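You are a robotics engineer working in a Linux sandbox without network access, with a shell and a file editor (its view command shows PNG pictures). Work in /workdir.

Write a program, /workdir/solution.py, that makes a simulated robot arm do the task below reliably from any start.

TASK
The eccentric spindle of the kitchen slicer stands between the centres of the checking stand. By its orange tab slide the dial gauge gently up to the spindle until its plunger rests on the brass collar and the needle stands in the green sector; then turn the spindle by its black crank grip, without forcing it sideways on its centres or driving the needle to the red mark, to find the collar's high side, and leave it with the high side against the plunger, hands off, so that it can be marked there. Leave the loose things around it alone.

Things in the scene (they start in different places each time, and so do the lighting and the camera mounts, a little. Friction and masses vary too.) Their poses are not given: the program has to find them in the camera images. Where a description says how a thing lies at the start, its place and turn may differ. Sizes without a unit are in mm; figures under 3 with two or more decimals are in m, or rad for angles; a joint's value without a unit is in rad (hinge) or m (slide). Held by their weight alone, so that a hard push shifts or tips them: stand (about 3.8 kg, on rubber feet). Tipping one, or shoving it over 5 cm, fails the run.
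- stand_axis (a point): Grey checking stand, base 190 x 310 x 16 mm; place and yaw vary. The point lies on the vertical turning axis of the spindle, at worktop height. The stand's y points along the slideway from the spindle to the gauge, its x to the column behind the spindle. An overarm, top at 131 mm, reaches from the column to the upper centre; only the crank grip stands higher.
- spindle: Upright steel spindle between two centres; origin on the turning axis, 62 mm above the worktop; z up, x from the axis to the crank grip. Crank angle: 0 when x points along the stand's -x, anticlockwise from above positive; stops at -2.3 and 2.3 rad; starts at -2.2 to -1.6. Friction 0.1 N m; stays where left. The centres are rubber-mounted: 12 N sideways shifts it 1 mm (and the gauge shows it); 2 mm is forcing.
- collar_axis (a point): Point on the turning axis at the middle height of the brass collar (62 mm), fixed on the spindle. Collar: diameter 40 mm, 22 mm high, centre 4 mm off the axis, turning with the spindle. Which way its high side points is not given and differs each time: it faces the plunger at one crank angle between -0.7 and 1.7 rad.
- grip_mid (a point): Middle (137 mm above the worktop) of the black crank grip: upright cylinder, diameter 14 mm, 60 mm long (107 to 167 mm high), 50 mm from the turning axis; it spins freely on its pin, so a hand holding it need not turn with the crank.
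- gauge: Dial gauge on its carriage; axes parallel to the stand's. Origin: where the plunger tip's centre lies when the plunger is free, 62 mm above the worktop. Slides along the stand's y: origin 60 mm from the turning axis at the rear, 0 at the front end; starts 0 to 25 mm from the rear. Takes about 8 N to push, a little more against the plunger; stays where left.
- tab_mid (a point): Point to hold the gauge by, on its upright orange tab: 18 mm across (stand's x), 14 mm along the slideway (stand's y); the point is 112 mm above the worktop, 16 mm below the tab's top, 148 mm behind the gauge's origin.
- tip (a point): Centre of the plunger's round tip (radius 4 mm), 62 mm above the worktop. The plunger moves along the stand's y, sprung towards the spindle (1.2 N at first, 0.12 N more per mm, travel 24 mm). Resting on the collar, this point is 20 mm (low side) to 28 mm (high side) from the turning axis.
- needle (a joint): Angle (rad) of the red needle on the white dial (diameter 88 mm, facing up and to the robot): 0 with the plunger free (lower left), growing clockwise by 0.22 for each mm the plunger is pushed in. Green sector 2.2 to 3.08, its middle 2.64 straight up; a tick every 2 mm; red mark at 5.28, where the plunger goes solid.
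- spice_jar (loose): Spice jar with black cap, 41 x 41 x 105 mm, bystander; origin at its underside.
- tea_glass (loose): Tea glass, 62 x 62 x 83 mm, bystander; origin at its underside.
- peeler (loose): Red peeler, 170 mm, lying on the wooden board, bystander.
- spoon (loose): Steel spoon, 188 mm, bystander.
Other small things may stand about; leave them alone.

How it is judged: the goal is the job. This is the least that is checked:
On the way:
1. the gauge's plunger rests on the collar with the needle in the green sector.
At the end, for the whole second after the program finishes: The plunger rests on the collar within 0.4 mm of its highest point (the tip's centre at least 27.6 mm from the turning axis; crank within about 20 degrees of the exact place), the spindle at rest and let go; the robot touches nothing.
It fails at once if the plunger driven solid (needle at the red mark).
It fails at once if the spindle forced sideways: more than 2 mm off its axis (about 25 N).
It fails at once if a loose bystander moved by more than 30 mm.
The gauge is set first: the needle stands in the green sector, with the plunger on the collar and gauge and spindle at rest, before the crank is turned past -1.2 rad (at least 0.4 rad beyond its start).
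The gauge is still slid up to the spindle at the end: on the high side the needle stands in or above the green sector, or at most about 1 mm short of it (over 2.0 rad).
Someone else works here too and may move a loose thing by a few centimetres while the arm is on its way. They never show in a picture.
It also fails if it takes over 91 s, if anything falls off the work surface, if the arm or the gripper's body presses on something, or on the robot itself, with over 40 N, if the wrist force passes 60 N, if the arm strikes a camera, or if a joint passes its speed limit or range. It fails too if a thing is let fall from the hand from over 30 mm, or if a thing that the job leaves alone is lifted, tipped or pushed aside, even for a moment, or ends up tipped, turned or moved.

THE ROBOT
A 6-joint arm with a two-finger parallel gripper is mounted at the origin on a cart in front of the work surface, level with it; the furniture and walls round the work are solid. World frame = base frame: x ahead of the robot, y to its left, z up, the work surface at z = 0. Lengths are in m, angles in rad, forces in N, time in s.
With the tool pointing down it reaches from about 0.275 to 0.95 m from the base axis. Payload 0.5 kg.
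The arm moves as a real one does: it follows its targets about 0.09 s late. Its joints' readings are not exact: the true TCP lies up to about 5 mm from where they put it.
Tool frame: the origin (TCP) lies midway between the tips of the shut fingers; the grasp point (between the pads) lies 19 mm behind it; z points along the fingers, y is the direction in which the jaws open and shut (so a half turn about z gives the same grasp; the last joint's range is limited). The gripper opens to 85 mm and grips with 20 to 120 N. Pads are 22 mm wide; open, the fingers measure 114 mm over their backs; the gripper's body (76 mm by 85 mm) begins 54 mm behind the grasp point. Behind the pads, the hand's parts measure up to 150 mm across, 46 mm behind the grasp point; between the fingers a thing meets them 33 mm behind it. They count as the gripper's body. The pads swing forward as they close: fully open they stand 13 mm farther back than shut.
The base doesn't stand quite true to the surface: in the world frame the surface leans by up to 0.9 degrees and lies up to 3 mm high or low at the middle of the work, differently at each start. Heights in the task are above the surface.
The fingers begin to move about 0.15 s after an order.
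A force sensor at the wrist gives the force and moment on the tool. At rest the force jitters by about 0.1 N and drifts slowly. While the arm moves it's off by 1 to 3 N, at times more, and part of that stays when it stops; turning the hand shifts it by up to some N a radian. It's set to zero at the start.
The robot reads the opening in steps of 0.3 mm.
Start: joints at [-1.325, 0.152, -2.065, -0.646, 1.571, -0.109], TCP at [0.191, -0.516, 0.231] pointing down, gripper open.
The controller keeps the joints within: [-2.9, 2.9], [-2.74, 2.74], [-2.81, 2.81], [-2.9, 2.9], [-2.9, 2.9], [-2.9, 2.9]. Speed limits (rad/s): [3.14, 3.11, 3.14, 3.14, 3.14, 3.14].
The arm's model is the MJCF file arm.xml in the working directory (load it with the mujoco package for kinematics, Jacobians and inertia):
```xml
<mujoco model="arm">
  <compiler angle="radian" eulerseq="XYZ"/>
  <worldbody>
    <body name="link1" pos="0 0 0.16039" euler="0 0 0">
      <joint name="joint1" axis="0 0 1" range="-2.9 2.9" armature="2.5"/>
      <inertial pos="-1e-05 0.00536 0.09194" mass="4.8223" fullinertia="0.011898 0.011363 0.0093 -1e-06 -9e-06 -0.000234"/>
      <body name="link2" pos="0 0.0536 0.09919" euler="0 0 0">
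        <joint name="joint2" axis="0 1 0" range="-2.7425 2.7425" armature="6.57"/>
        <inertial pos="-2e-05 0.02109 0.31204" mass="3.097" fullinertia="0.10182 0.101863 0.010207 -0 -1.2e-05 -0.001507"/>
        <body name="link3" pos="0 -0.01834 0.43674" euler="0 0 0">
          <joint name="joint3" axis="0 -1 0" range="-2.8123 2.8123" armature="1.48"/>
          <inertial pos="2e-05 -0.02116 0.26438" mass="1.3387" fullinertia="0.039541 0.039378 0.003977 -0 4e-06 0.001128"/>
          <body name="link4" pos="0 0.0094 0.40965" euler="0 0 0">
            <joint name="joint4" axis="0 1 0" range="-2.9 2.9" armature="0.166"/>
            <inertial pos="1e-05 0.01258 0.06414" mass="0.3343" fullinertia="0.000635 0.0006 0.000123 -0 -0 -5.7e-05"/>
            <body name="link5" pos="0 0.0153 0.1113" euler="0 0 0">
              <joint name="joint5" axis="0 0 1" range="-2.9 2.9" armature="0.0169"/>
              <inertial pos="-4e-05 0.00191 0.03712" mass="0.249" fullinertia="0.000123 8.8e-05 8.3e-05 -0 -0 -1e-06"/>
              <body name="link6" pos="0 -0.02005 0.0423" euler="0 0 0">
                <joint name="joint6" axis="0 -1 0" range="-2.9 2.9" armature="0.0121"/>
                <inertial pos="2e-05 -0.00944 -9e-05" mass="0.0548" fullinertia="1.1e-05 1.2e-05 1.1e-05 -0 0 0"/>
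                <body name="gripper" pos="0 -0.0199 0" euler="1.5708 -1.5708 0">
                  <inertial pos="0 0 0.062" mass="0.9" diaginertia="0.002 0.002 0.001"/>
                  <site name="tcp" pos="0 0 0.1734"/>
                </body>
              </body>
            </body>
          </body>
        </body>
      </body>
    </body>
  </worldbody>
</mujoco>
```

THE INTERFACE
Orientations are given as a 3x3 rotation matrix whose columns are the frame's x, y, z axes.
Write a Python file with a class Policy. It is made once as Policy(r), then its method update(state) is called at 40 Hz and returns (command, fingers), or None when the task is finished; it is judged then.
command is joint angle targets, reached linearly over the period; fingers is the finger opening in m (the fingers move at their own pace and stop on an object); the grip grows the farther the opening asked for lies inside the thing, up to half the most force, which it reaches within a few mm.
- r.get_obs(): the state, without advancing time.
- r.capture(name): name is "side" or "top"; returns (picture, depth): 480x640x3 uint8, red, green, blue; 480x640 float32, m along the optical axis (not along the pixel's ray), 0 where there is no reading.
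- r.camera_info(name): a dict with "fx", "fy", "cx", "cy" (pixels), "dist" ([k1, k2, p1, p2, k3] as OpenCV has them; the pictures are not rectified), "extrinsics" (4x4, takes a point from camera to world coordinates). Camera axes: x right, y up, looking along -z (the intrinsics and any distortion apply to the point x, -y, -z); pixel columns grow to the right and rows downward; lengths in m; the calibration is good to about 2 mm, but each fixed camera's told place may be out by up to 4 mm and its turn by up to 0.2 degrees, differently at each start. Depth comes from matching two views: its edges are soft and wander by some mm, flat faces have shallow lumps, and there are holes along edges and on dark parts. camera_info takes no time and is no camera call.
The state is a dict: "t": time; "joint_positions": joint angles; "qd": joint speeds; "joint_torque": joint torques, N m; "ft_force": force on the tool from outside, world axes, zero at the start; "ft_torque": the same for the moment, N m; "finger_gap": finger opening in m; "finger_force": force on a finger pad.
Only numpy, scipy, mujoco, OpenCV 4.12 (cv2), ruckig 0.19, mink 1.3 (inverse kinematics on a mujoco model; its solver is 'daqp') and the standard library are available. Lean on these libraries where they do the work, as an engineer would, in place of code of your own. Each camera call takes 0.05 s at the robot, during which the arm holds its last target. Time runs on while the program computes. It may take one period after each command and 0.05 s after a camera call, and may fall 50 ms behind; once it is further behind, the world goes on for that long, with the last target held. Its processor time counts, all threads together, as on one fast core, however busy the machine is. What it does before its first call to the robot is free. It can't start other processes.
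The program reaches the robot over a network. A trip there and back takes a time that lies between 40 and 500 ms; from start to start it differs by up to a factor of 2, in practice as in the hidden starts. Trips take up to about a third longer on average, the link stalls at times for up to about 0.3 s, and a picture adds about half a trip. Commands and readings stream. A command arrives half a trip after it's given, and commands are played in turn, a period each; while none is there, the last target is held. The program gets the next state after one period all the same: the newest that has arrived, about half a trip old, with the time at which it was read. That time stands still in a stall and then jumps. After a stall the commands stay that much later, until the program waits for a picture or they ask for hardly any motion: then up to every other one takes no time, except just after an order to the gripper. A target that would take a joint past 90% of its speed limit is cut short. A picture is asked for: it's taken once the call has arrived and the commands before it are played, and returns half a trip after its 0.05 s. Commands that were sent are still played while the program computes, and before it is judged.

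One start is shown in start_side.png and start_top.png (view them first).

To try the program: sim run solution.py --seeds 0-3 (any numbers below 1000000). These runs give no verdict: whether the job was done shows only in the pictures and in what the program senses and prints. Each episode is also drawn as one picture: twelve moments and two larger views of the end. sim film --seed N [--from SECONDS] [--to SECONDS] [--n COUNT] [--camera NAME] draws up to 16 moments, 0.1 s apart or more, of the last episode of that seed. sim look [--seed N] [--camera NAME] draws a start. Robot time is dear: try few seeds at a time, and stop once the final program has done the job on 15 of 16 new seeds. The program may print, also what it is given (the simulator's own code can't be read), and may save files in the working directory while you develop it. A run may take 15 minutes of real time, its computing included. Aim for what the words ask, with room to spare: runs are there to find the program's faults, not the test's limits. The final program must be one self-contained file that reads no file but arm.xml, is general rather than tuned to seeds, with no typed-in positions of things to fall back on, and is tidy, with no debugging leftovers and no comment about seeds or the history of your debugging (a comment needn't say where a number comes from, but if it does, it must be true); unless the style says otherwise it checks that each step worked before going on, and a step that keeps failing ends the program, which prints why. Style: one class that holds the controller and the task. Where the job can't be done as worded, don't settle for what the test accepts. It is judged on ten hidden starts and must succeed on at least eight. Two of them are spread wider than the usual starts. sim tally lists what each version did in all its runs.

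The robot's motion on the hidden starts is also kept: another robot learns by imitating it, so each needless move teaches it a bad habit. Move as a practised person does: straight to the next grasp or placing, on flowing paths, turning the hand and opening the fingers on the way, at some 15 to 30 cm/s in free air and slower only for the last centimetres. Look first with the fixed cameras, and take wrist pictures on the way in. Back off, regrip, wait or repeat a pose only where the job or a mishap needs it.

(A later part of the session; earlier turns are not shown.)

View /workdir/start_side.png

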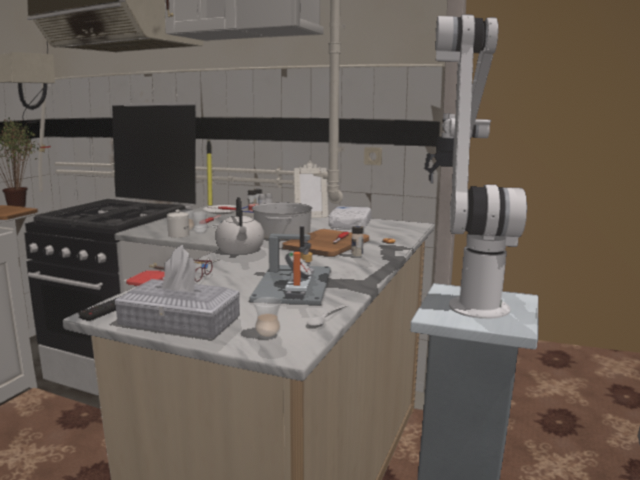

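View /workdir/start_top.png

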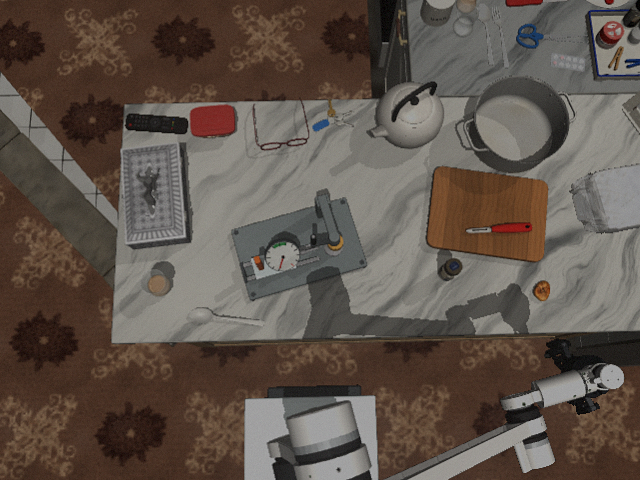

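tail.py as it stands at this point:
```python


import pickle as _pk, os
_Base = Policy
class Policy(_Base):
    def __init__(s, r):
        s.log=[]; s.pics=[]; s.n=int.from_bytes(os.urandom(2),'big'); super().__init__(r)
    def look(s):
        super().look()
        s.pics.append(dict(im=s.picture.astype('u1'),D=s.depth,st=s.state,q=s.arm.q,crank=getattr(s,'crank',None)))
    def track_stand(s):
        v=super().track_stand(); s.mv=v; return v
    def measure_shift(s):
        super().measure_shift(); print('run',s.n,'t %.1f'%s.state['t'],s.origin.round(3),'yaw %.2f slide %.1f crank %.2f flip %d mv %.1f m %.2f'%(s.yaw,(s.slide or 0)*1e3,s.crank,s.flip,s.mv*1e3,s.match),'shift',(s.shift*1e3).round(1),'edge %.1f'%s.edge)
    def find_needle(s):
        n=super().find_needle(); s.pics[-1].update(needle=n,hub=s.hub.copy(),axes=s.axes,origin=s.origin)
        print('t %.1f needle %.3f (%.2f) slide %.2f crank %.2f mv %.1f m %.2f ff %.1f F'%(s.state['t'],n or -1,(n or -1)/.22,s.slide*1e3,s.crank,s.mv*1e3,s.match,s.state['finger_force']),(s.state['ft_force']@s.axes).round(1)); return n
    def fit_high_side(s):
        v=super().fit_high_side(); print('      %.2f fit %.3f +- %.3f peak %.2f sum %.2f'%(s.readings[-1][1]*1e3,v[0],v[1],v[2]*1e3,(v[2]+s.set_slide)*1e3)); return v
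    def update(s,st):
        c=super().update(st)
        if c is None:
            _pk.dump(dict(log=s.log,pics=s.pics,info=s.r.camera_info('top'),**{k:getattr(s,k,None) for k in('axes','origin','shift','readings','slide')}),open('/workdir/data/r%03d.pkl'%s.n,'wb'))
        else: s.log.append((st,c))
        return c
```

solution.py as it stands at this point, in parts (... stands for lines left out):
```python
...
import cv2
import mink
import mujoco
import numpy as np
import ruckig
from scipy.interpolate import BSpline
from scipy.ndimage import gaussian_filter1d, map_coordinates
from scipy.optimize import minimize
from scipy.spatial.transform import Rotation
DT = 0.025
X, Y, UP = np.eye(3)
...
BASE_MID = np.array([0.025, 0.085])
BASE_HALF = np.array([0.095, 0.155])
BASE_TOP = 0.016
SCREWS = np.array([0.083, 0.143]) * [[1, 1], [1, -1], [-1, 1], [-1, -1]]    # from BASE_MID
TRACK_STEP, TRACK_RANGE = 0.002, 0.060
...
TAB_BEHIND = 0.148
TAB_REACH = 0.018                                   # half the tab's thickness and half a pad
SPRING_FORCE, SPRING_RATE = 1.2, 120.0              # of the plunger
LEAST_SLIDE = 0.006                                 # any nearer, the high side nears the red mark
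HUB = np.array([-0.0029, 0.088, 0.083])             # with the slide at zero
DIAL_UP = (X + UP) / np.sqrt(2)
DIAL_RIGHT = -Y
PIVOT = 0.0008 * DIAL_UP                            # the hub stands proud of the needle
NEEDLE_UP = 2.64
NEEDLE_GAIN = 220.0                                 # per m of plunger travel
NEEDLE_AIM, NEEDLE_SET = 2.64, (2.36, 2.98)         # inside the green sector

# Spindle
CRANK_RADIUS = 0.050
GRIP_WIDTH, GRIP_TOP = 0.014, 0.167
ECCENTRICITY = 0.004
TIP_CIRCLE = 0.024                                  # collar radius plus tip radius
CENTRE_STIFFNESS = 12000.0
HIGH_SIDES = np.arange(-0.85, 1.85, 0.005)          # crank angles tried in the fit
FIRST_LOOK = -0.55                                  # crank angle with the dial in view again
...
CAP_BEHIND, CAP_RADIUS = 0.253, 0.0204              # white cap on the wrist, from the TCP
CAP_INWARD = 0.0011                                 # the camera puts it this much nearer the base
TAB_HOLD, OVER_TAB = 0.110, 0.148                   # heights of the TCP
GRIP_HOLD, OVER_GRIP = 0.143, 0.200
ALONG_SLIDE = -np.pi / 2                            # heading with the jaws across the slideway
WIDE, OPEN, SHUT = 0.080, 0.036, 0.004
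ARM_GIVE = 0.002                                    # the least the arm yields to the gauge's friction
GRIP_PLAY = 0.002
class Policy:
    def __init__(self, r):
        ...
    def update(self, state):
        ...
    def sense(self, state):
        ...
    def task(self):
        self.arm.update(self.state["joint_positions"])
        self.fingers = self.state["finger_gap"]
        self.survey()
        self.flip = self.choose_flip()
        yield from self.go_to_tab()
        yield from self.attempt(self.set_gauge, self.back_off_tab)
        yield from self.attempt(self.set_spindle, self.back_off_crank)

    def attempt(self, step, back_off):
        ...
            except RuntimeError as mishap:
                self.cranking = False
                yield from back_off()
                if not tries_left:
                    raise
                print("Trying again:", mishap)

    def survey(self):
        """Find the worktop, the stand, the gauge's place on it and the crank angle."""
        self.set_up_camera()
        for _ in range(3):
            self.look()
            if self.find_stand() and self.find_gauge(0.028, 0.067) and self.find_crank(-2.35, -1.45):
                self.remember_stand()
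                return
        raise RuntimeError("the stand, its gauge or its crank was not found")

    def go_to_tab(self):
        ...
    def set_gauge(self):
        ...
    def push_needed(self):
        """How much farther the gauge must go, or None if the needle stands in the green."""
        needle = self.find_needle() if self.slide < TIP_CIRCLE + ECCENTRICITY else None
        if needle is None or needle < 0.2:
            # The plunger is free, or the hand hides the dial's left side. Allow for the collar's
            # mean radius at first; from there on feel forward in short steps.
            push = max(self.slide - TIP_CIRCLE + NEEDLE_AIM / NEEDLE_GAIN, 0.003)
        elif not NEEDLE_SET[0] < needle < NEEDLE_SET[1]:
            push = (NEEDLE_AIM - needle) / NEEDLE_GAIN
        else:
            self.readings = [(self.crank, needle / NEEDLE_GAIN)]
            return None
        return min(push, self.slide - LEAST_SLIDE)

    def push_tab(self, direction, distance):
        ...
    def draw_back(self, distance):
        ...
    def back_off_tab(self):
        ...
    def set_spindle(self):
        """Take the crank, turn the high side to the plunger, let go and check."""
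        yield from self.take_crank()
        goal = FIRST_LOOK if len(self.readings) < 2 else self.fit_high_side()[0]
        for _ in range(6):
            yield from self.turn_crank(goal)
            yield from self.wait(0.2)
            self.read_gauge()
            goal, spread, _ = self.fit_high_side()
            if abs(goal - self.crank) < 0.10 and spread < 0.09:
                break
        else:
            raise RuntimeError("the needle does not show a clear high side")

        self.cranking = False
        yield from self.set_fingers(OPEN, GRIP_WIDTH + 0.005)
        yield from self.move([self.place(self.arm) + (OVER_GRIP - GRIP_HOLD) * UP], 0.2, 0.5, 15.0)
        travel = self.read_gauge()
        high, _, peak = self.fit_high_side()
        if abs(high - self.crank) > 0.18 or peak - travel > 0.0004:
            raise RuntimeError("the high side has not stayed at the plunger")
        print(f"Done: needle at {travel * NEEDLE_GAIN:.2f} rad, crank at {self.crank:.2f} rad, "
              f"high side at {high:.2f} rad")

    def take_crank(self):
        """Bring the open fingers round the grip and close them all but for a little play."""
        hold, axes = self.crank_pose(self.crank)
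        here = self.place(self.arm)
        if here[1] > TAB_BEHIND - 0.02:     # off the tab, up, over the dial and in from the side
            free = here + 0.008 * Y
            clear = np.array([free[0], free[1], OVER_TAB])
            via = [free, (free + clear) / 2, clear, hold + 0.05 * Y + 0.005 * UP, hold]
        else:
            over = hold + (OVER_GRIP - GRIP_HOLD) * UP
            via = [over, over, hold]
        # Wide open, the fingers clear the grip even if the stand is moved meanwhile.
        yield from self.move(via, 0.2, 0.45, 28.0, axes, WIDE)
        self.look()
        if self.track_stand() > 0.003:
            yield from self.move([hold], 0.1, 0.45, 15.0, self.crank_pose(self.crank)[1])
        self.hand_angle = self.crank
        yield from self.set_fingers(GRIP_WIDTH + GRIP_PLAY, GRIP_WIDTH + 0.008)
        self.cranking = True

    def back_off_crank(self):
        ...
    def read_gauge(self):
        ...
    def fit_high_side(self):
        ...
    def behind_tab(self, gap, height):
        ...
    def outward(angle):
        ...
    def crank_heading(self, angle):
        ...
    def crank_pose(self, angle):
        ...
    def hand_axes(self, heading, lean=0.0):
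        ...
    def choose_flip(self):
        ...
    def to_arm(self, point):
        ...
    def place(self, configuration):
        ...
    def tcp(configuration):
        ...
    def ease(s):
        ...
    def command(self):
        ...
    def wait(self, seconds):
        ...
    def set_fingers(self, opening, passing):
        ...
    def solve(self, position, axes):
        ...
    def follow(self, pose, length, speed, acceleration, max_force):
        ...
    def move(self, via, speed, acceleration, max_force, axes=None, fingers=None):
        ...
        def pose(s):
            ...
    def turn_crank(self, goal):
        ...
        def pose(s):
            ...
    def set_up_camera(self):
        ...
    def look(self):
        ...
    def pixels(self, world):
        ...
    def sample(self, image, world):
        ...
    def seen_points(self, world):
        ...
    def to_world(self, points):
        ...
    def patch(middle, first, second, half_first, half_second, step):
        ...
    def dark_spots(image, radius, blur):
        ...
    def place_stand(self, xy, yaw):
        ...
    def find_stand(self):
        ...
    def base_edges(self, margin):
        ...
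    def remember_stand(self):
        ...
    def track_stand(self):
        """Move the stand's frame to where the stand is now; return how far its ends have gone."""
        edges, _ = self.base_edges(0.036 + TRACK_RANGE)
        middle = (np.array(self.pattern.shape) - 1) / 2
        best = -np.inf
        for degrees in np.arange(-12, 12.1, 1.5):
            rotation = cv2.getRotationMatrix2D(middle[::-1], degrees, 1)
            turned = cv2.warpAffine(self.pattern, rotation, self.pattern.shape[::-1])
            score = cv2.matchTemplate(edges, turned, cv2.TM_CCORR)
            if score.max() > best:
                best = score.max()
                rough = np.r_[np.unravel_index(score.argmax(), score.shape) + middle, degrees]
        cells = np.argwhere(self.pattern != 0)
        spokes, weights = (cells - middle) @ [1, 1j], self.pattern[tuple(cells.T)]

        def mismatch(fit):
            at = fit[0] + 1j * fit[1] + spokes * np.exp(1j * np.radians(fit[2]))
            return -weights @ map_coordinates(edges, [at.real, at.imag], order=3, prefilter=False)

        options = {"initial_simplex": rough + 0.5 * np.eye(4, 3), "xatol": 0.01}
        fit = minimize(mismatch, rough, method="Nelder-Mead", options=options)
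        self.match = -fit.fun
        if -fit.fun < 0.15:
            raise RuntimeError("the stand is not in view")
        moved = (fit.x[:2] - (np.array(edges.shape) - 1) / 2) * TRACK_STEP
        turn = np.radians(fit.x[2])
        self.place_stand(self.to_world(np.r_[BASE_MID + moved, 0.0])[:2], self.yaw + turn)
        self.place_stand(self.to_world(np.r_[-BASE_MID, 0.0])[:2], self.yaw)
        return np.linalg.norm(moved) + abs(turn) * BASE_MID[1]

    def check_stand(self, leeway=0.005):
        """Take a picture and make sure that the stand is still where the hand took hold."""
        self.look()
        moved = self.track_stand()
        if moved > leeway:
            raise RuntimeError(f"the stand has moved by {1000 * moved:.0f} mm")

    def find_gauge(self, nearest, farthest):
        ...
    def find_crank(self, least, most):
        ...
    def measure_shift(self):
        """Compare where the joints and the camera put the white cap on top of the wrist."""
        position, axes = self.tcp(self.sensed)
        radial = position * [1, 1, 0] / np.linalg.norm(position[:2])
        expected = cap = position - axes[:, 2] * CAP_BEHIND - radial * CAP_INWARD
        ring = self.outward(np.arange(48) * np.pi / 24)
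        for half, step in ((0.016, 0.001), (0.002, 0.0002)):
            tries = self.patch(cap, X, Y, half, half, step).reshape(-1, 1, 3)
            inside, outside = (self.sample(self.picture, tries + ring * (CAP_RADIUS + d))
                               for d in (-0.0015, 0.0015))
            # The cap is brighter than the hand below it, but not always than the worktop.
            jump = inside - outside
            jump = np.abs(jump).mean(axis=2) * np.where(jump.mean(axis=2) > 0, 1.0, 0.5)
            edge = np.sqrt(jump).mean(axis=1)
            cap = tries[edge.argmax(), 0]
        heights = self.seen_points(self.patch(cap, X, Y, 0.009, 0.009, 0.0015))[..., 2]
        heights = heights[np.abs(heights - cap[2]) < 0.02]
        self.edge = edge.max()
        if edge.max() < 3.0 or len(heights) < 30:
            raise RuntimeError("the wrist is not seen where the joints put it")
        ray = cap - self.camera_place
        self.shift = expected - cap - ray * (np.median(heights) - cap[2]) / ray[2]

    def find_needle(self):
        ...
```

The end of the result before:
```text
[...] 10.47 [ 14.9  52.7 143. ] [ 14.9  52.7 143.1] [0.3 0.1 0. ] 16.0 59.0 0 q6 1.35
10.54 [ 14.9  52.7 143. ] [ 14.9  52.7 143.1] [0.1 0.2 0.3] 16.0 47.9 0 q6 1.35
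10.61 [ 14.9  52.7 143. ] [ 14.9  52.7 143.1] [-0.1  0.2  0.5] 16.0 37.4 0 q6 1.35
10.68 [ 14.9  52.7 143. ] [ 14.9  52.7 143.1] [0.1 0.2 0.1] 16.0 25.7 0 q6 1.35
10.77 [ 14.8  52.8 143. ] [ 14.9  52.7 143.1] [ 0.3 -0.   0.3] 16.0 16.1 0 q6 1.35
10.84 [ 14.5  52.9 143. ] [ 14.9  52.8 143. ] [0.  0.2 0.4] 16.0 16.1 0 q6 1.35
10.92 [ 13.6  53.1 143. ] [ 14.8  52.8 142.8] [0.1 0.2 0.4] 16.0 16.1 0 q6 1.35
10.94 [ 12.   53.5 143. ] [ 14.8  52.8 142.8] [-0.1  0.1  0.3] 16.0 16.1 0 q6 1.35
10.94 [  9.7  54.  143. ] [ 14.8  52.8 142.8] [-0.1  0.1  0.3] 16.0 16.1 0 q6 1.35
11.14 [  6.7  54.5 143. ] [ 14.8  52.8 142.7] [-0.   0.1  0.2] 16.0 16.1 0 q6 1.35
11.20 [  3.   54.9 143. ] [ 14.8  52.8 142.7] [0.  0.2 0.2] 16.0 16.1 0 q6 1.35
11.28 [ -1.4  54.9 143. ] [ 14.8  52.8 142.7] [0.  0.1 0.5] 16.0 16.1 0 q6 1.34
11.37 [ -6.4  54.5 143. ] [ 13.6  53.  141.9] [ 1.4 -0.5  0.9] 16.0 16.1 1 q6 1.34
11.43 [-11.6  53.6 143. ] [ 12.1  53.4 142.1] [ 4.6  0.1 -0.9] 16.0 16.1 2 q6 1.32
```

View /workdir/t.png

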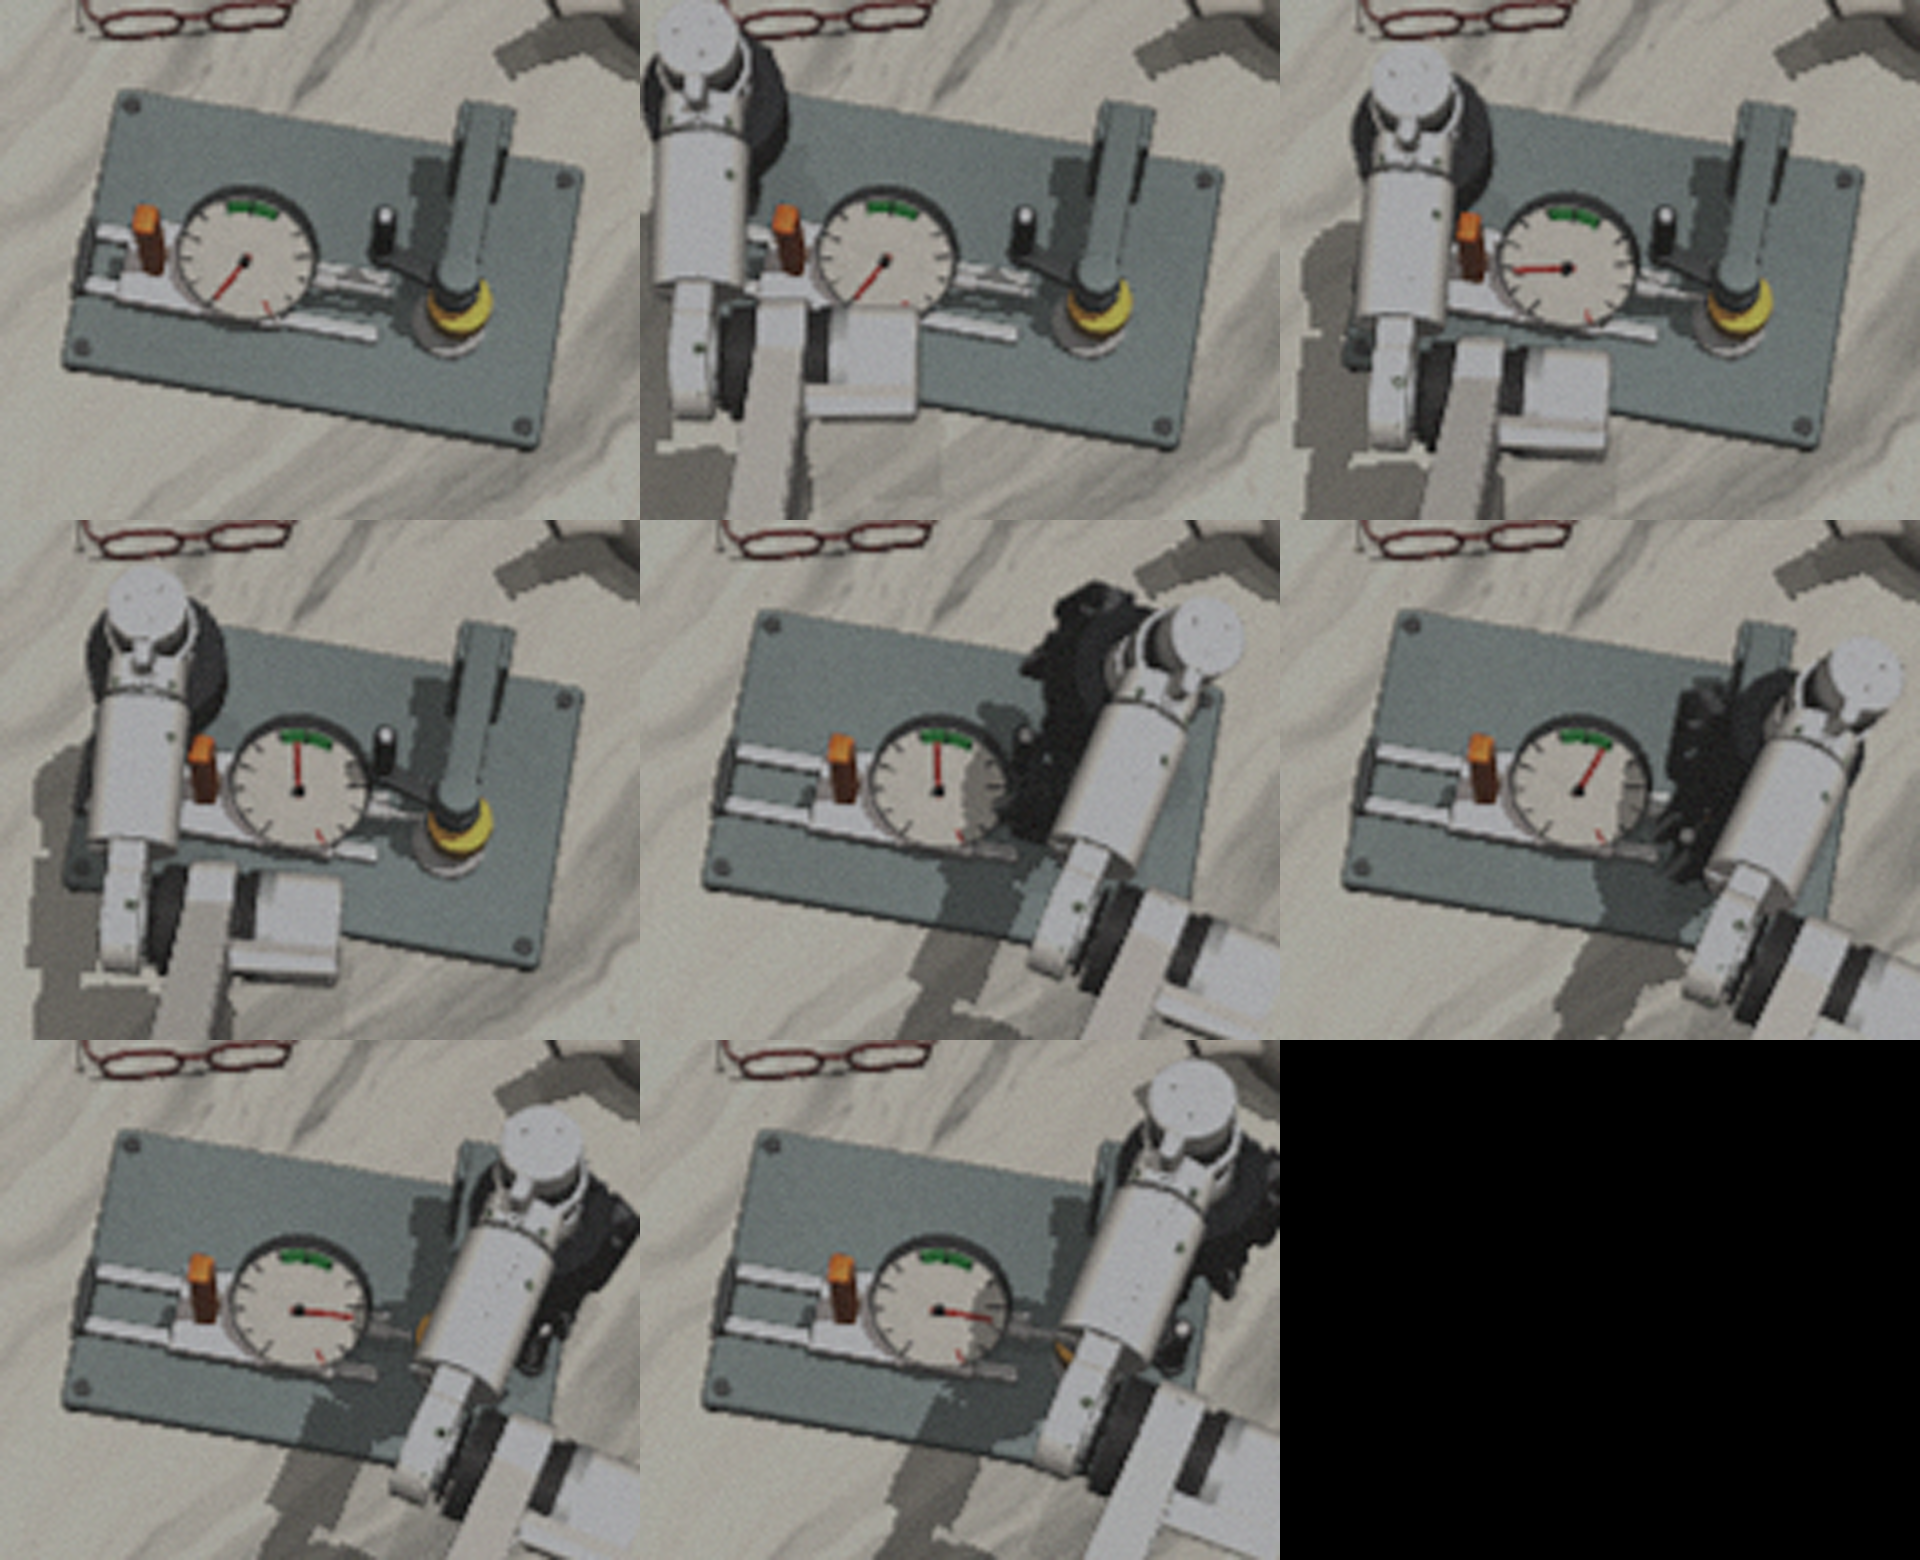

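```bash
cd /workdir; python - <<'E'
s=open('solution.py').read()
def rep(a,b):
    global s
    assert s.count(a)==1,a
    s=s.replace(a,b)
def between(a,b,new):
    global s
    i=s.index(a); j=s.index(b,i); s=s[:i]+new+s[j:]
between("        yield from self.attempt(self.set_gauge","    def survey",'''        for tries_left in range(4, -1, -1):
            at_crank = False
            try:
                if not self.readings:
                    yield from self.set_gauge()
                at_crank = True
                yield from self.set_spindle()
                return
            except RuntimeError as mishap:
                self.cranking = False
                yield from self.back_off_crank() if at_crank else self.back_off_tab()
                if not tries_left:
                    raise
                print("Trying again:", mishap)
                if at_crank and not self.readings:
                    yield from self.go_to_tab()

''')
rep("""        if self.track_stand() > 0.003:
            yield from""","""        moved = self.track_stand()
        if len(self.readings) == 1:
            self.confirm_gauge()
        if moved > 0.003:
            yield from""")
rep("GRIP_WIDTH + GRIP_PLAY, GRIP_WIDTH + 0.008)\n        self.cranking = True\n",'''GRIP_WIDTH + GRIP_PLAY, OPEN)
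        self.cranking = True

    def confirm_gauge(self):
        """If the dial is in view, check that the needle is still in the green with the hand off."""
        needle = self.find_needle() if self.find_gauge(-0.002, 0.030) else None
        if needle is None:
            return
        if not GREEN[0] < needle < GREEN[1]:
            self.readings = []
            raise RuntimeError("the needle has left the green sector")
        self.readings.append((self.crank, needle / NEEDLE_GAIN))
''')
rep("""        if len(self.readings) == 1:
            self.confirm_gauge()""","""        if self.crank == self.readings[0][0]:
            self.confirm_gauge()""")
rep("goal = FIRST_LOOK if len(self.readings) < 2 else self.fit_high_side()[0]","goal = FIRST_LOOK if self.crank < FIRST_LOOK - 0.3 else self.fit_high_side()[0]")
rep("""            yield from self.wait(0.2)
            self.read_gauge()""","""            yield from self.wait(0.2)
            if self.state["finger_gap"] > GRIP_WIDTH + 2 * GRIP_PLAY:
                raise RuntimeError("the fingers have not closed round the grip")
            self.read_gauge()""")
rep("NEEDLE_AIM, NEEDLE_SET = 2.64, (2.36, 2.98)         # inside the green sector","GREEN, WELL_IN_GREEN = (2.23, 3.05), (2.36, 2.95)")
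s=s.replace("NEEDLE_AIM","NEEDLE_UP").replace("NEEDLE_SET","WELL_IN_GREEN")
rep("NEEDLE_UP = 2.64\n","NEEDLE_UP = 2.64                                    # the middle of the green sector\n")
rep("here + 0.008 * Y","here + 0.012 * Y")
rep("        self.match = -fit.fun\n","")
rep("self.edge = edge.max()\n        ","")
open('solution.py','w').write(s)
t=open('tail.py').read().replace(" m %.2f","").replace(",s.match","").replace(",'edge %.1f'%s.edge","")
open('tail.py','w').write(t)
E
cat solution.py; awk 'length>105' solution.py
```

```text
"""Set the dial gauge against the spindle, then turn the collar's high side to the plunger.

The top camera finds the stand, follows it if someone moves it, and reads the needle. Nothing
on the stand is clamped, since a firm grip would wedge the arm against the slideway or the
centres: the tab is pushed with the side of the fingertips, and the crank grip is carried round
between almost shut fingers, where it rolls freely on one pad. The high side follows from
fitting the eccentric's lift curve to the needle readings.

Unless said otherwise, points are in the stand's frame (origin on the turning axis at worktop
height) and units are m, rad, N and s.
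"""
import cv2
import mink
import mujoco
import numpy as np
import ruckig
from scipy.interpolate import BSpline
from scipy.ndimage import gaussian_filter1d, map_coordinates
from scipy.optimize import minimize
from scipy.spatial.transform import Rotation

DT = 0.025
X, Y, UP = np.eye(3)

# Stand
BASE_MID = np.array([0.025, 0.085])
BASE_HALF = np.array([0.095, 0.155])
BASE_TOP = 0.016
SCREWS = np.array([0.083, 0.143]) * [[1, 1], [1, -1], [-1, 1], [-1, -1]]    # from BASE_MID
TRACK_STEP, TRACK_RANGE = 0.002, 0.060

# Gauge; "slide" is the distance of its origin from the turning axis
TAB_BEHIND = 0.148
TAB_REACH = 0.018                                   # half the tab's thickness and half a pad
SPRING_FORCE, SPRING_RATE = 1.2, 120.0              # of the plunger
LEAST_SLIDE = 0.006                                 # any nearer, the high side nears the red mark
HUB = np.array([-0.0029, 0.088, 0.083])             # with the slide at zero
DIAL_UP = (X + UP) / np.sqrt(2)
DIAL_RIGHT = -Y
PIVOT = 0.0008 * DIAL_UP                            # the hub stands proud of the needle
NEEDLE_UP = 2.64                                    # the middle of the green sector
NEEDLE_GAIN = 220.0                                 # per m of plunger travel
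GREEN, WELL_IN_GREEN = (2.23, 3.05), (2.36, 2.95)

# Spindle
CRANK_RADIUS = 0.050
GRIP_WIDTH, GRIP_TOP = 0.014, 0.167
ECCENTRICITY = 0.004
TIP_CIRCLE = 0.024                                  # collar radius plus tip radius
CENTRE_STIFFNESS = 12000.0
HIGH_SIDES = np.arange(-0.85, 1.85, 0.005)          # crank angles tried in the fit
FIRST_LOOK = -0.55                                  # crank angle with the dial in view again

# Arm and hand
CAP_BEHIND, CAP_RADIUS = 0.253, 0.0204              # white cap on the wrist, from the TCP
CAP_INWARD = 0.0011                                 # the camera puts it this much nearer the base
TAB_HOLD, OVER_TAB = 0.110, 0.148                   # heights of the TCP
GRIP_HOLD, OVER_GRIP = 0.143, 0.200
ALONG_SLIDE = -np.pi / 2                            # heading with the jaws across the slideway
WIDE, OPEN, SHUT = 0.080, 0.036, 0.004
ARM_GIVE = 0.002                                    # the least the arm yields to the gauge's friction
GRIP_PLAY = 0.002


class Policy:
    def __init__(self, r):
        self.r = r
        cv2.setNumThreads(1)
        model = mujoco.MjModel.from_xml_path("arm.xml")
        self.arm = mink.Configuration(model)        # as commanded
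        self.sensed = mink.Configuration(model)
        self.reach = mink.FrameTask("tcp", "site", position_cost=1.0, orientation_cost=0.3)
        self.limits = [mink.ConfigurationLimit(model)]
        self.shift = np.zeros(3)    # where the joints put a point, less where the camera does
        self.cranking = False       # the crank grip is between the fingers
        self.readings = []          # (crank angle, plunger travel) since the gauge was set
        self.steps = self.task()

    def update(self, state):
        self.sense(state)
        try:
            return next(self.steps, None)
        except RuntimeError as failure:
            print("Stopped:", failure)
            return None

    def sense(self, state):
        """Take in a state; a grip between the fingers is dragged along by whichever pad meets it."""
        self.state = state
        self.sensed.update(state["joint_positions"])
        self.grip_force = np.zeros(3)
        if self.cranking:
            jaws = self.tcp(self.sensed)[1][:, 1] @ self.axes
            out = self.outward(self.crank)
            off_middle = (out * CRANK_RADIUS - self.place(self.sensed)) @ jaws
            excess = off_middle - np.clip(off_middle, -GRIP_PLAY / 2, GRIP_PLAY / 2)
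            self.crank -= excess / (CRANK_RADIUS * np.cross(UP, out) @ jaws)
            # Only one pad bears on the grip; the sensor gives the mean of the two.
            self.grip_force = -np.sign(off_middle) * jaws * 2 * state["finger_force"]

    # ------------------------------------------------------------------ the task

    def task(self):
        self.arm.update(self.state["joint_positions"])
        self.fingers = self.state["finger_gap"]
        self.survey()
        self.flip = self.choose_flip()
        yield from self.go_to_tab()
        for tries_left in range(4, -1, -1):
            at_crank = False
            try:
                if not self.readings:
                    yield from self.set_gauge()
                at_crank = True
                yield from self.set_spindle()
                return
            except RuntimeError as mishap:
                self.cranking = False
                yield from self.back_off_crank() if at_crank else self.back_off_tab()
                if not tries_left:
                    raise
                print("Trying again:", mishap)
                if at_crank and not self.readings:
                    yield from self.go_to_tab()

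    def survey(self):
        """Find the worktop, the stand, the gauge's place on it and the crank angle."""
        self.set_up_camera()
        for _ in range(3):
            self.look()
            if self.find_stand() and self.find_gauge(0.028, 0.067) and self.find_crank(-2.35, -1.45):
                self.remember_stand()
                return
        raise RuntimeError("the stand, its gauge or its crank was not found")

    def go_to_tab(self):
        """Cross the worktop, well clear of the arm's base and above the crank, to behind the tab."""
        over = self.behind_tab(0.006, OVER_TAB)
        middle = (self.tcp(self.arm)[0] + self.to_world(over + 0.1 * UP)) / 2
        middle[:2] *= max(1.0, 0.42 / np.linalg.norm(middle[:2]))
        via = [(middle - self.origin) @ self.axes, over + 0.08 * UP, over]
        yield from self.move(via, 0.30, 0.5, 20.0, self.hand_axes(ALONG_SLIDE), SHUT)

    def set_gauge(self):
        """From above the tab: come down behind it and push until the needle is in the green."""
        yield from self.wait(0.15)
        self.look()
        self.track_stand()
        self.measure_shift()
        if self.slide is None and not self.find_gauge(-0.002, 0.062):
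            raise RuntimeError("the dial is not in view")
        push, touching = self.push_needed(), False
        for _ in range(7):
            if push is None:
                self.set_slide = self.slide
                return
            if push < 0:
                yield from self.draw_back(0.004 - push)
                raise RuntimeError("the gauge had gone too far")
            if not touching:
                over, behind = self.behind_tab(0.006, OVER_TAB), self.behind_tab(0.006, TAB_HOLD)
                via = [over, over, behind, behind, self.behind_tab(0.002, TAB_HOLD)]
                yield from self.move(via, 0.15, 0.5, 15.0, self.hand_axes(ALONG_SLIDE))
            expected, self.slide = self.slide - push, None
            yield from self.push_tab(-Y, push if touching else push + 0.002 + ARM_GIVE)
            touching = True
            self.check_stand(0.007)
            if not self.find_gauge(expected - 0.005, expected + 0.009):
                raise RuntimeError("the gauge has not followed the hand")
            push = self.push_needed()
        raise RuntimeError("the needle does not come to the green sector")

    def push_needed(self):
        """How much farther the gauge must go, or None if the needle stands in the green."""
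        needle = self.find_needle() if self.slide < TIP_CIRCLE + ECCENTRICITY else None
        if needle is None or needle < 0.2:
            # The plunger is free, or the hand hides the dial's left side. Allow for the collar's
            # mean radius at first; from there on feel forward in short steps.
            push = max(self.slide - TIP_CIRCLE + NEEDLE_UP / NEEDLE_GAIN, 0.003)
        elif not WELL_IN_GREEN[0] < needle < WELL_IN_GREEN[1]:
            push = (NEEDLE_UP - needle) / NEEDLE_GAIN
        else:
            self.readings = [(self.crank, needle / NEEDLE_GAIN)]
            return None
        return min(push, self.slide - LEAST_SLIDE)

    def push_tab(self, direction, distance):
        """Push gently along the slideway, sinking a little so that friction cannot lift the stand."""
        end = self.place(self.arm) + (direction - 0.08 * UP) * distance
        yield from self.move([end], 0.04, 0.12, 28.0)
        yield from self.wait(0.25)

    def draw_back(self, distance):
        """Reach over the tab and push it away from the spindle."""
        front = -2 * TAB_REACH - 0.003
        via = [self.behind_tab(gap, height) for gap, height in
               ((0.006, TAB_HOLD), (0.006, OVER_TAB), (0.006, OVER_TAB),
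                (front, OVER_TAB), (front, OVER_TAB), (front, TAB_HOLD + 0.002))]
        yield from self.move(via, 0.1, 0.4, 28.0)
        yield from self.push_tab(Y, distance + 0.003 + ARM_GIVE)
        yield from self.move([self.place(self.arm) - 0.006 * Y], 0.05, 0.4, 28.0)

    def back_off_tab(self):
        """Rise off the tab and stand back far enough for the camera to see the dial."""
        here = self.place(self.arm)
        clear = np.array([here[0], here[1], OVER_TAB + 0.005])
        via = [clear, clear, clear + 0.03 * Y]
        yield from self.move(via, 0.15, 0.45, 55.0, self.hand_axes(ALONG_SLIDE))
        self.slide = None

    def set_spindle(self):
        """Take the crank, turn the high side to the plunger, let go and check."""
        yield from self.take_crank()
        goal = FIRST_LOOK if self.crank < FIRST_LOOK - 0.3 else self.fit_high_side()[0]
        for _ in range(6):
            yield from self.turn_crank(goal)
            yield from self.wait(0.2)
            if self.state["finger_gap"] > GRIP_WIDTH + 2 * GRIP_PLAY:
                raise RuntimeError("the fingers have not closed round the grip")
            self.read_gauge()
            goal, spread, _ = self.fit_high_side()
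            if abs(goal - self.crank) < 0.10 and spread < 0.09:
                break
        else:
            raise RuntimeError("the needle does not show a clear high side")

        self.cranking = False
        yield from self.set_fingers(OPEN, GRIP_WIDTH + 0.005)
        yield from self.move([self.place(self.arm) + (OVER_GRIP - GRIP_HOLD) * UP], 0.2, 0.5, 15.0)
        travel = self.read_gauge()
        high, _, peak = self.fit_high_side()
        if abs(high - self.crank) > 0.18 or peak - travel > 0.0004:
            raise RuntimeError("the high side has not stayed at the plunger")
        print(f"Done: needle at {travel * NEEDLE_GAIN:.2f} rad, crank at {self.crank:.2f} rad, "
              f"high side at {high:.2f} rad")

    def take_crank(self):
        """Bring the open fingers round the grip and close them all but for a little play."""
        hold, axes = self.crank_pose(self.crank)
        here = self.place(self.arm)
        if here[1] > TAB_BEHIND - 0.02:     # off the tab, up, over the dial and in from the side
            free = here + 0.012 * Y
            clear = np.array([free[0], free[1], OVER_TAB])
            via = [free, (free + clear) / 2, clear, hold + 0.05 * Y + 0.005 * UP, hold]
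        else:
            over = hold + (OVER_GRIP - GRIP_HOLD) * UP
            via = [over, over, hold]
        # Wide open, the fingers clear the grip even if the stand is moved meanwhile.
        yield from self.move(via, 0.2, 0.45, 28.0, axes, WIDE)
        self.look()
        moved = self.track_stand()
        if self.crank == self.readings[0][0]:
            self.confirm_gauge()
        if moved > 0.003:
            yield from self.move([hold], 0.1, 0.45, 15.0, self.crank_pose(self.crank)[1])
        self.hand_angle = self.crank
        yield from self.set_fingers(GRIP_WIDTH + GRIP_PLAY, OPEN)
        self.cranking = True

    def confirm_gauge(self):
        """If the dial is in view, check that the needle is still in the green with the hand off."""
        needle = self.find_needle() if self.find_gauge(-0.002, 0.030) else None
        if needle is None:
            return
        if not GREEN[0] < needle < GREEN[1]:
            self.readings = []
            raise RuntimeError("the needle has left the green sector")
        self.readings.append((self.crank, needle / NEEDLE_GAIN))

    def back_off_crank(self):
        """Let go, clear the camera's view and start the search afresh from the crank as it lies."""
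        self.fingers += 0.008
        yield from self.wait(0.3)
        here = self.place(self.arm)
        clear = np.array([here[0], here[1], OVER_GRIP])
        via = [clear, clear, clear, OVER_GRIP * UP - 0.16 * Y]
        yield from self.move(via, 0.2, 0.45, 55.0, self.hand_axes(ALONG_SLIDE))
        yield from self.wait(0.1)
        self.look()
        self.track_stand()
        if not self.find_crank(-2.35, 2.35):
            raise RuntimeError("the crank grip is not in view")
        del self.readings[1:]
        if self.crank > FIRST_LOOK - 0.3:
            self.read_gauge()

    def read_gauge(self):
        """Note the plunger's travel at the present crank angle, as it would be with the hand off."""
        for _ in range(3):
            self.check_stand()
            self.find_gauge(self.set_slide - 0.002, self.set_slide + 0.002)
            needle = self.find_needle()
            if needle is not None:
                break
        else:
            raise RuntimeError("the needle cannot be read")
        travel = needle / NEEDLE_GAIN - self.grip_force @ Y / CENTRE_STIFFNESS
        self.readings.append((self.crank, travel))
        return travel

    def fit_high_side(self):
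        """Crank angle of the high side, its standard deviation, and the plunger's travel there."""
        angle, travel = np.array(self.readings).T
        give = (SPRING_FORCE + SPRING_RATE * travel) / CENTRE_STIFFNESS
        off = angle - HIGH_SIDES[:, None]
        tip = ECCENTRICITY * np.cos(off) + np.sqrt(TIP_CIRCLE**2 - (ECCENTRICITY * np.sin(off))**2)
        # Each reading gives the gauge's slide, as the camera does; all of them must agree.
        slides = np.c_[tip - give - travel, np.full(len(tip), self.set_slide)]
        noise = np.hypot(0.00012, 0.03 * ECCENTRICITY * np.sin(off))
        weight = np.c_[noise, np.full(len(tip), 0.0007)] ** -2
        slide = np.average(slides, axis=1, weights=weight)
        misfit = (weight * (slides - slide[:, None]) ** 2).sum(axis=1)
        best = misfit.argmin()
< truncated lines 314-418 >
... guided by the points; turn and set the fingers on the way."""
        points = np.array([self.place(self.arm), *via])
        degree = min(3, len(via))
        knots = np.r_[[0] * degree, np.linspace(0, 1, len(points) - degree + 1), [1] * degree]
        curve = BSpline(knots, points, degree)
        u = np.linspace(0, 1, 400)
        run = np.r_[0, np.linalg.norm(np.diff(curve(u), axis=0), axis=1).cumsum()]
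        first = self.tcp(self.arm)[1]
        turn = Rotation.from_matrix((first if axes is None else axes) @ first.T).as_rotvec()

        def pose(s):
            if fingers is not None and s > 0.04:
                self.fingers = fingers
            turned = Rotation.from_rotvec(turn * self.ease((s - 0.1) / 0.85)).as_matrix()
            return self.to_arm(curve(np.interp(s * run[-1], run, u))), turned @ first

        # A large turn on a short path sets the pace.
        length = max(run[-1], 0.16 * np.linalg.norm(turn))
        yield from self.follow(pose, length, speed, acceleration, max_force)

    def turn_crank(self, goal):
        """Carry the grip round to a crank angle; the hand goes on by the play in its fingers."""
        play = GRIP_PLAY / 2 / CRANK_RADIUS / np.cos(goal - self.crank_heading(goal))
        first, last = self.hand_angle, goal + np.sign(goal - self.crank) * play
        stray = self.place(self.arm) - self.crank_pose(first)[0]

        def pose(s):
            point, axes = self.crank_pose(first + s * (last - first))
            return self.to_arm(point + (1 - s) * stray), axes

        yield from self.follow(pose, abs(last - first), 1.4, 2.5, 14.0)
        self.hand_angle = last

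    # ------------------------------------------------------------------ camera

    def set_up_camera(self):
        info = self.r.camera_info("top")
        self.matrix = np.array([[info["fx"], 0, info["cx"]], [0, info["fy"], info["cy"]], [0, 0, 1]])
        self.distortion = np.asarray(info["dist"], float)
        extrinsics = np.asarray(info["extrinsics"])
        self.camera_axes, self.camera_place = extrinsics[:3, :3] * [1, -1, -1], extrinsics[:3, 3]

    def look(self):
        picture, self.depth = self.r.capture("top")
        self.picture = picture.astype(np.float32)
        self.grey = self.picture.mean(axis=2)
        self.sense(self.r.get_obs())

    def pixels(self, world):
        local = (world - self.camera_place) @ self.camera_axes
        x, y = local[..., 0] / local[..., 2], local[..., 1] / local[..., 2]
        k1, k2, p1, p2, k3 = self.distortion
        r2 = x * x + y * y
        radial = 1 + r2 * (k1 + r2 * (k2 + r2 * k3))
        u = x * radial + 2 * p1 * x * y + p2 * (r2 + 2 * x * x)
        v = y * radial + 2 * p2 * x * y + p1 * (r2 + 2 * y * y)
        (fx, _, cx), (_, fy, cy) = self.matrix[:2]
        return (u * fx + cx).astype(np.float32), (v * fy + cy).astype(np.float32)

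    def sample(self, image, world):
        """The image's values at a two-dimensional array of world points."""
        return cv2.remap(image, *self.pixels(world), cv2.INTER_CUBIC, borderMode=cv2.BORDER_REPLICATE)

    def seen_points(self, world):
        """The world points that the depth picture shows in line with the given ones."""
        depth = cv2.remap(self.depth, *self.pixels(world), cv2.INTER_NEAREST)
        rays = world - self.camera_place
        scale = np.where(depth > 0, depth, np.nan) / (rays @ self.camera_axes[:, 2])
        return self.camera_place + rays * scale[..., None]

    def to_world(self, points):
        return self.origin + points @ self.axes.T

    @staticmethod
    def patch(middle, first, second, half_first, half_second, step):
        """Grid of points round a middle point, along two directions."""
        a, b = (np.arange(-round(h / step), round(h / step) + 1) * step
                for h in (half_first, half_second))
        return middle + a[:, None, None] * np.asarray(first) + b[None, :, None] * np.asarray(second)

    @staticmethod
    def dark_spots(image, radius, blur):
        """How much darker each pixel is than even the darker part of a ring round it."""
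        level = np.log(np.maximum(cv2.GaussianBlur(image, (0, 0), blur), 0) + 5)
        padded = np.pad(level, radius, mode="edge")
        rows, columns = level.shape
        turns = np.arange(12) * np.pi / 6
        steps = np.rint(radius * (1 + np.c_[np.cos(turns), np.sin(turns)])).astype(int)
        ring = np.stack([padded[i:i + rows, j:j + columns] for i, j in steps], axis=-1)
        return np.sort(ring, axis=-1)[..., :4].mean(axis=-1) - level

    # ------------------------------------------------------------------ finding things

    def place_stand(self, xy, yaw):
        normal = np.r_[-self.worktop[:2], 1.0]
        normal /= np.linalg.norm(normal)
        y = np.cross(normal, [np.cos(yaw), np.sin(yaw), 0.0])
        y /= np.linalg.norm(y)
        self.axes = np.c_[np.cross(y, normal), y, normal]
        self.origin = np.r_[xy, self.worktop @ np.r_[xy, 1.0]]
        self.yaw = yaw

    def find_stand(self):
        """Fit the worktop, match the stand's relief to the depth, refine on its four screws."""
        cell = 0.006
        grid = self.patch([0.6, 0.0, BASE_TOP], X, Y, 0.42, 0.66, cell)
        seen = self.seen_points(grid)
        flat = seen[np.abs(seen[..., 2]) < 0.03]
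        flat = flat[np.linalg.norm(flat[:, :2], axis=1) < 0.85]
        if len(flat) < 1000:
            return False
        terms = np.c_[flat[:, :2], np.ones(len(flat))]
        self.worktop = np.array([0.0, 0.0, np.median(flat[:, 2])])
        for band in (0.012, 0.008, 0.005, 0.004, 0.004):
            near = np.abs(flat[:, 2] - terms @ self.worktop) < band
            self.worktop = np.linalg.lstsq(terms[near], flat[near, 2], rcond=None)[0]
        height = seen[..., 2] - seen[..., :2] @ self.worktop[:2] - self.worktop[2]
        raised = np.nan_to_num(np.clip(height / BASE_TOP, 0, 1), nan=0.5).astype(np.float32)
        tall = np.nan_to_num(np.clip(height / 0.03 - 1, 0, 1), nan=0.5).astype(np.float32)

        window = self.patch(0.0, [1, 0], [0, 1], 0.21, 0.21, cell)
        best = -np.inf
        for yaw in np.radians(np.arange(-60, 61, 4)):
            local = window @ np.array([[np.cos(yaw), -np.sin(yaw)], [np.sin(yaw), np.cos(yaw)]])
            beyond = (np.abs(local) - BASE_HALF).max(axis=-1)
            x, y = np.moveaxis(local + BASE_MID, -1, 0)
            base, rim = beyond < 0, (beyond > 0) & (beyond < 0.025)
            parts = (np.hypot(x - 0.015, y - 0.14) < 0.03) | ((x > 0.02) & (x < 0.1) & (np.abs(y) < 0.012))
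            score = sum(cv2.filter2D(image, -1, (yes / yes.sum() - no / no.sum()).astype(np.float32))
                        for image, yes, no in ((raised, base, rim), (0.5 * tall, parts, base & ~parts)))
            if score.max() > best:
                best = score.max()
                middle, rough_yaw = grid[np.unravel_index(score.argmax(), score.shape)], yaw
        self.place_stand(middle[:2], rough_yaw)

        top = self.patch([0, 0, BASE_TOP + 0.001], X, Y, 0.125, 0.185, 0.001)
        spots = self.dark_spots(self.sample(self.grey, self.to_world(top)), 9, 2.0)
        screws = SCREWS @ [1000, 1000j]
        fit = np.zeros(3)   # mm along x, mm along y, mm of turn at the screws
        for offsets in (np.arange(-16, 17, 2.0), np.arange(-2, 2.1, 0.2)):
            tries = fit + np.stack(np.meshgrid(offsets, offsets, offsets), axis=-1).reshape(-1, 3)
            at = screws * np.exp(1j * tries[:, 2:] / abs(screws[0])) + tries[:, :1] + 1j * tries[:, 1:2]
            darkness = map_coordinates(spots, [at.real + 125, at.imag + 185], order=1)
            chosen = darkness.sum(axis=1).argmax()
            fit = tries[chosen]
        yaw = rough_yaw + fit[2] / abs(screws[0])
        self.place_stand(self.to_world(np.r_[fit[:2] / 1000, 0.0])[:2], yaw)
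        self.place_stand(self.to_world(np.r_[-BASE_MID, 0.0])[:2], yaw)
        return best > 0.6 and np.sort(darkness[chosen])[1] > 0.12

    def base_edges(self, margin):
        """The picture's fine contrast in the plane of the base's top, and the points it covers."""
        grid = self.patch(np.r_[BASE_MID, BASE_TOP], X, Y, *(BASE_HALF + margin), TRACK_STEP)
        world = self.to_world(grid)
        level = np.log(np.maximum(self.sample(self.grey, world), 0) + 5)
        contrast = cv2.GaussianBlur(level, (0, 0), 0.9) - cv2.GaussianBlur(level, (0, 0), 2.5)
        covered = (self.seen_points(world) - self.origin) @ self.axes[:, 2] > 0.045
        return np.tanh(contrast / 0.08) * ~covered, grid

    def remember_stand(self):
        """Keep the look of the base's outline and screws, to follow the stand by."""
        edges, grid = self.base_edges(0.036)
        local = grid[..., :2] - BASE_MID
        outline = np.abs((np.abs(local) - BASE_HALF).max(axis=-1)) < 0.007
        screws = np.linalg.norm(local[:, :, None] - SCREWS, axis=-1).min(axis=-1) < 0.011
        free = (np.abs(grid[..., 0]) > 0.045) & (np.abs(grid[..., 1]) > 0.035)
        ends = (grid[..., 1] < -0.05) | ((grid[..., 0] < 0) & (grid[..., 1] < 0.2))
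        self.pattern = edges * (outline | screws) * (free | ends)
        self.pattern /= np.square(self.pattern).sum()

    def track_stand(self):
        """Move the stand's frame to where the stand is now; return how far its ends have gone."""
        edges, _ = self.base_edges(0.036 + TRACK_RANGE)
        middle = (np.array(self.pattern.shape) - 1) / 2
        best = -np.inf
        for degrees in np.arange(-12, 12.1, 1.5):
            rotation = cv2.getRotationMatrix2D(middle[::-1], degrees, 1)
            turned = cv2.warpAffine(self.pattern, rotation, self.pattern.shape[::-1])
            score = cv2.matchTemplate(edges, turned, cv2.TM_CCORR)
            if score.max() > best:
                best = score.max()
                rough = np.r_[np.unravel_index(score.argmax(), score.shape) + middle, degrees]
        cells = np.argwhere(self.pattern != 0)
        spokes, weights = (cells - middle) @ [1, 1j], self.pattern[tuple(cells.T)]

        def mismatch(fit):
            at = fit[0] + 1j * fit[1] + spokes * np.exp(1j * np.radians(fit[2]))
            return -weights @ map_coordinates(edges, [at.real, at.imag], order=3, prefilter=False)

        options = {"initial_simplex": rough + 0.5 * np.eye(4, 3), "xatol": 0.01}
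        fit = minimize(mismatch, rough, method="Nelder-Mead", options=options)
        if -fit.fun < 0.15:
            raise RuntimeError("the stand is not in view")
        moved = (fit.x[:2] - (np.array(edges.shape) - 1) / 2) * TRACK_STEP
        turn = np.radians(fit.x[2])
        self.place_stand(self.to_world(np.r_[BASE_MID + moved, 0.0])[:2], self.yaw + turn)
        self.place_stand(self.to_world(np.r_[-BASE_MID, 0.0])[:2], self.yaw)
        return np.linalg.norm(moved) + abs(turn) * BASE_MID[1]

    def check_stand(self, leeway=0.005):
        """Take a picture and make sure that the stand is still where the hand took hold."""
        self.look()
        moved = self.track_stand()
        if moved > leeway:
            raise RuntimeError(f"the stand has moved by {1000 * moved:.0f} mm")

    def find_gauge(self, nearest, farthest):
        """Find the dial's black hub along the slideway."""
        step = 0.0005
        middle = HUB + [0.0, (nearest + farthest) / 2, 0.0]
        grid = self.patch(middle, DIAL_UP, DIAL_RIGHT, 0.016, (farthest - nearest) / 2 + 0.012, step)
        red = self.sample(self.picture, self.to_world(grid))[..., 0]
        spots = self.dark_spots(np.ascontiguousarray(red), 18, 2.0)
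        inner = spots[24:-24, 24:-24]
        i, j = np.add(np.unravel_index(inner.argmax(), inner.shape), 24)
        if spots[i, j] < 0.6:
            return False
        near = np.s_[i - 10:i + 11, j - 10:j + 11]
        level = red[near] - red[near].min()
        weight = np.maximum(0.5 * np.percentile(level, 60) - level, 0)
        self.hub = (grid[near] * weight[..., None]).sum(axis=(0, 1)) / weight.sum()
        self.slide = self.hub[1] - HUB[1]
        return True

    def find_crank(self, least, most):
        """Find the angle at which the black grip, with its bright pin on top, fits the picture."""
        angles = np.arange(least, most, 0.005)
        foot = self.outward(angles)[:, None] * CRANK_RADIUS
        pin = self.sample(self.grey, self.to_world(foot + UP * GRIP_TOP))[:, 0]
        shaft = foot + UP * np.linspace(0.112, 0.132, 5)[:, None]
        shaft = self.sample(self.grey, self.to_world(shaft)).mean(axis=1)
        contrast = gaussian_filter1d(pin - 2 * shaft, 5)
        self.crank = angles[contrast.argmax()]
        return pin[contrast.argmax()] > 2 * shaft[contrast.argmax()]

    def measure_shift(self):
        """Compare where the joints and the camera put the white cap on top of the wrist."""
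        position, axes = self.tcp(self.sensed)
        radial = position * [1, 1, 0] / np.linalg.norm(position[:2])
        expected = cap = position - axes[:, 2] * CAP_BEHIND - radial * CAP_INWARD
        ring = self.outward(np.arange(48) * np.pi / 24)
        for half, step in ((0.016, 0.001), (0.002, 0.0002)):
            tries = self.patch(cap, X, Y, half, half, step).reshape(-1, 1, 3)
            inside, outside = (self.sample(self.picture, tries + ring * (CAP_RADIUS + d))
                               for d in (-0.0015, 0.0015))
            # The cap is brighter than the hand below it, but not always than the worktop.
            jump = inside - outside
            jump = np.abs(jump).mean(axis=2) * np.where(jump.mean(axis=2) > 0, 1.0, 0.5)
            edge = np.sqrt(jump).mean(axis=1)
            cap = tries[edge.argmax(), 0]
        heights = self.seen_points(self.patch(cap, X, Y, 0.009, 0.009, 0.0015))[..., 2]
        heights = heights[np.abs(heights - cap[2]) < 0.02]
        if edge.max() < 3.0 or len(heights) < 30:
            raise RuntimeError("the wrist is not seen where the joints put it")
        ray = cap - self.camera_place
        self.shift = expected - cap - ray * (np.median(heights) - cap[2]) / ray[2]

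    def find_needle(self):
        """The needle's angle, or None if it is hidden."""
        angles = np.arange(-0.4, 5.7, 0.01)
        turn = angles[:, None, None] - NEEDLE_UP
        rays = np.cos(turn) * DIAL_UP + np.sin(turn) * DIAL_RIGHT
        radii = np.arange(0.010, 0.0285, 0.001)
        colour = self.sample(self.picture, self.to_world(self.hub + PIVOT + rays * radii[:, None]))
        redness = (colour[..., 0] - colour[..., 1]) / (colour[..., 0] + 25)
        redness -= np.median(redness)
        profile = gaussian_filter1d(np.average(redness, axis=1, weights=radii), 2)
        peak = profile.argmax()
        if profile[peak] < 0.12:
            return None
        weight = np.maximum(profile - 0.3 * profile[peak], 0) * (np.abs(angles - angles[peak]) < 0.25)
        return np.average(angles, weights=weight)
            parts = (np.hypot(x - 0.015, y - 0.14) < 0.03) | ((x > 0.02) & (x < 0.1) & (np.abs(y) < 0.012))
```

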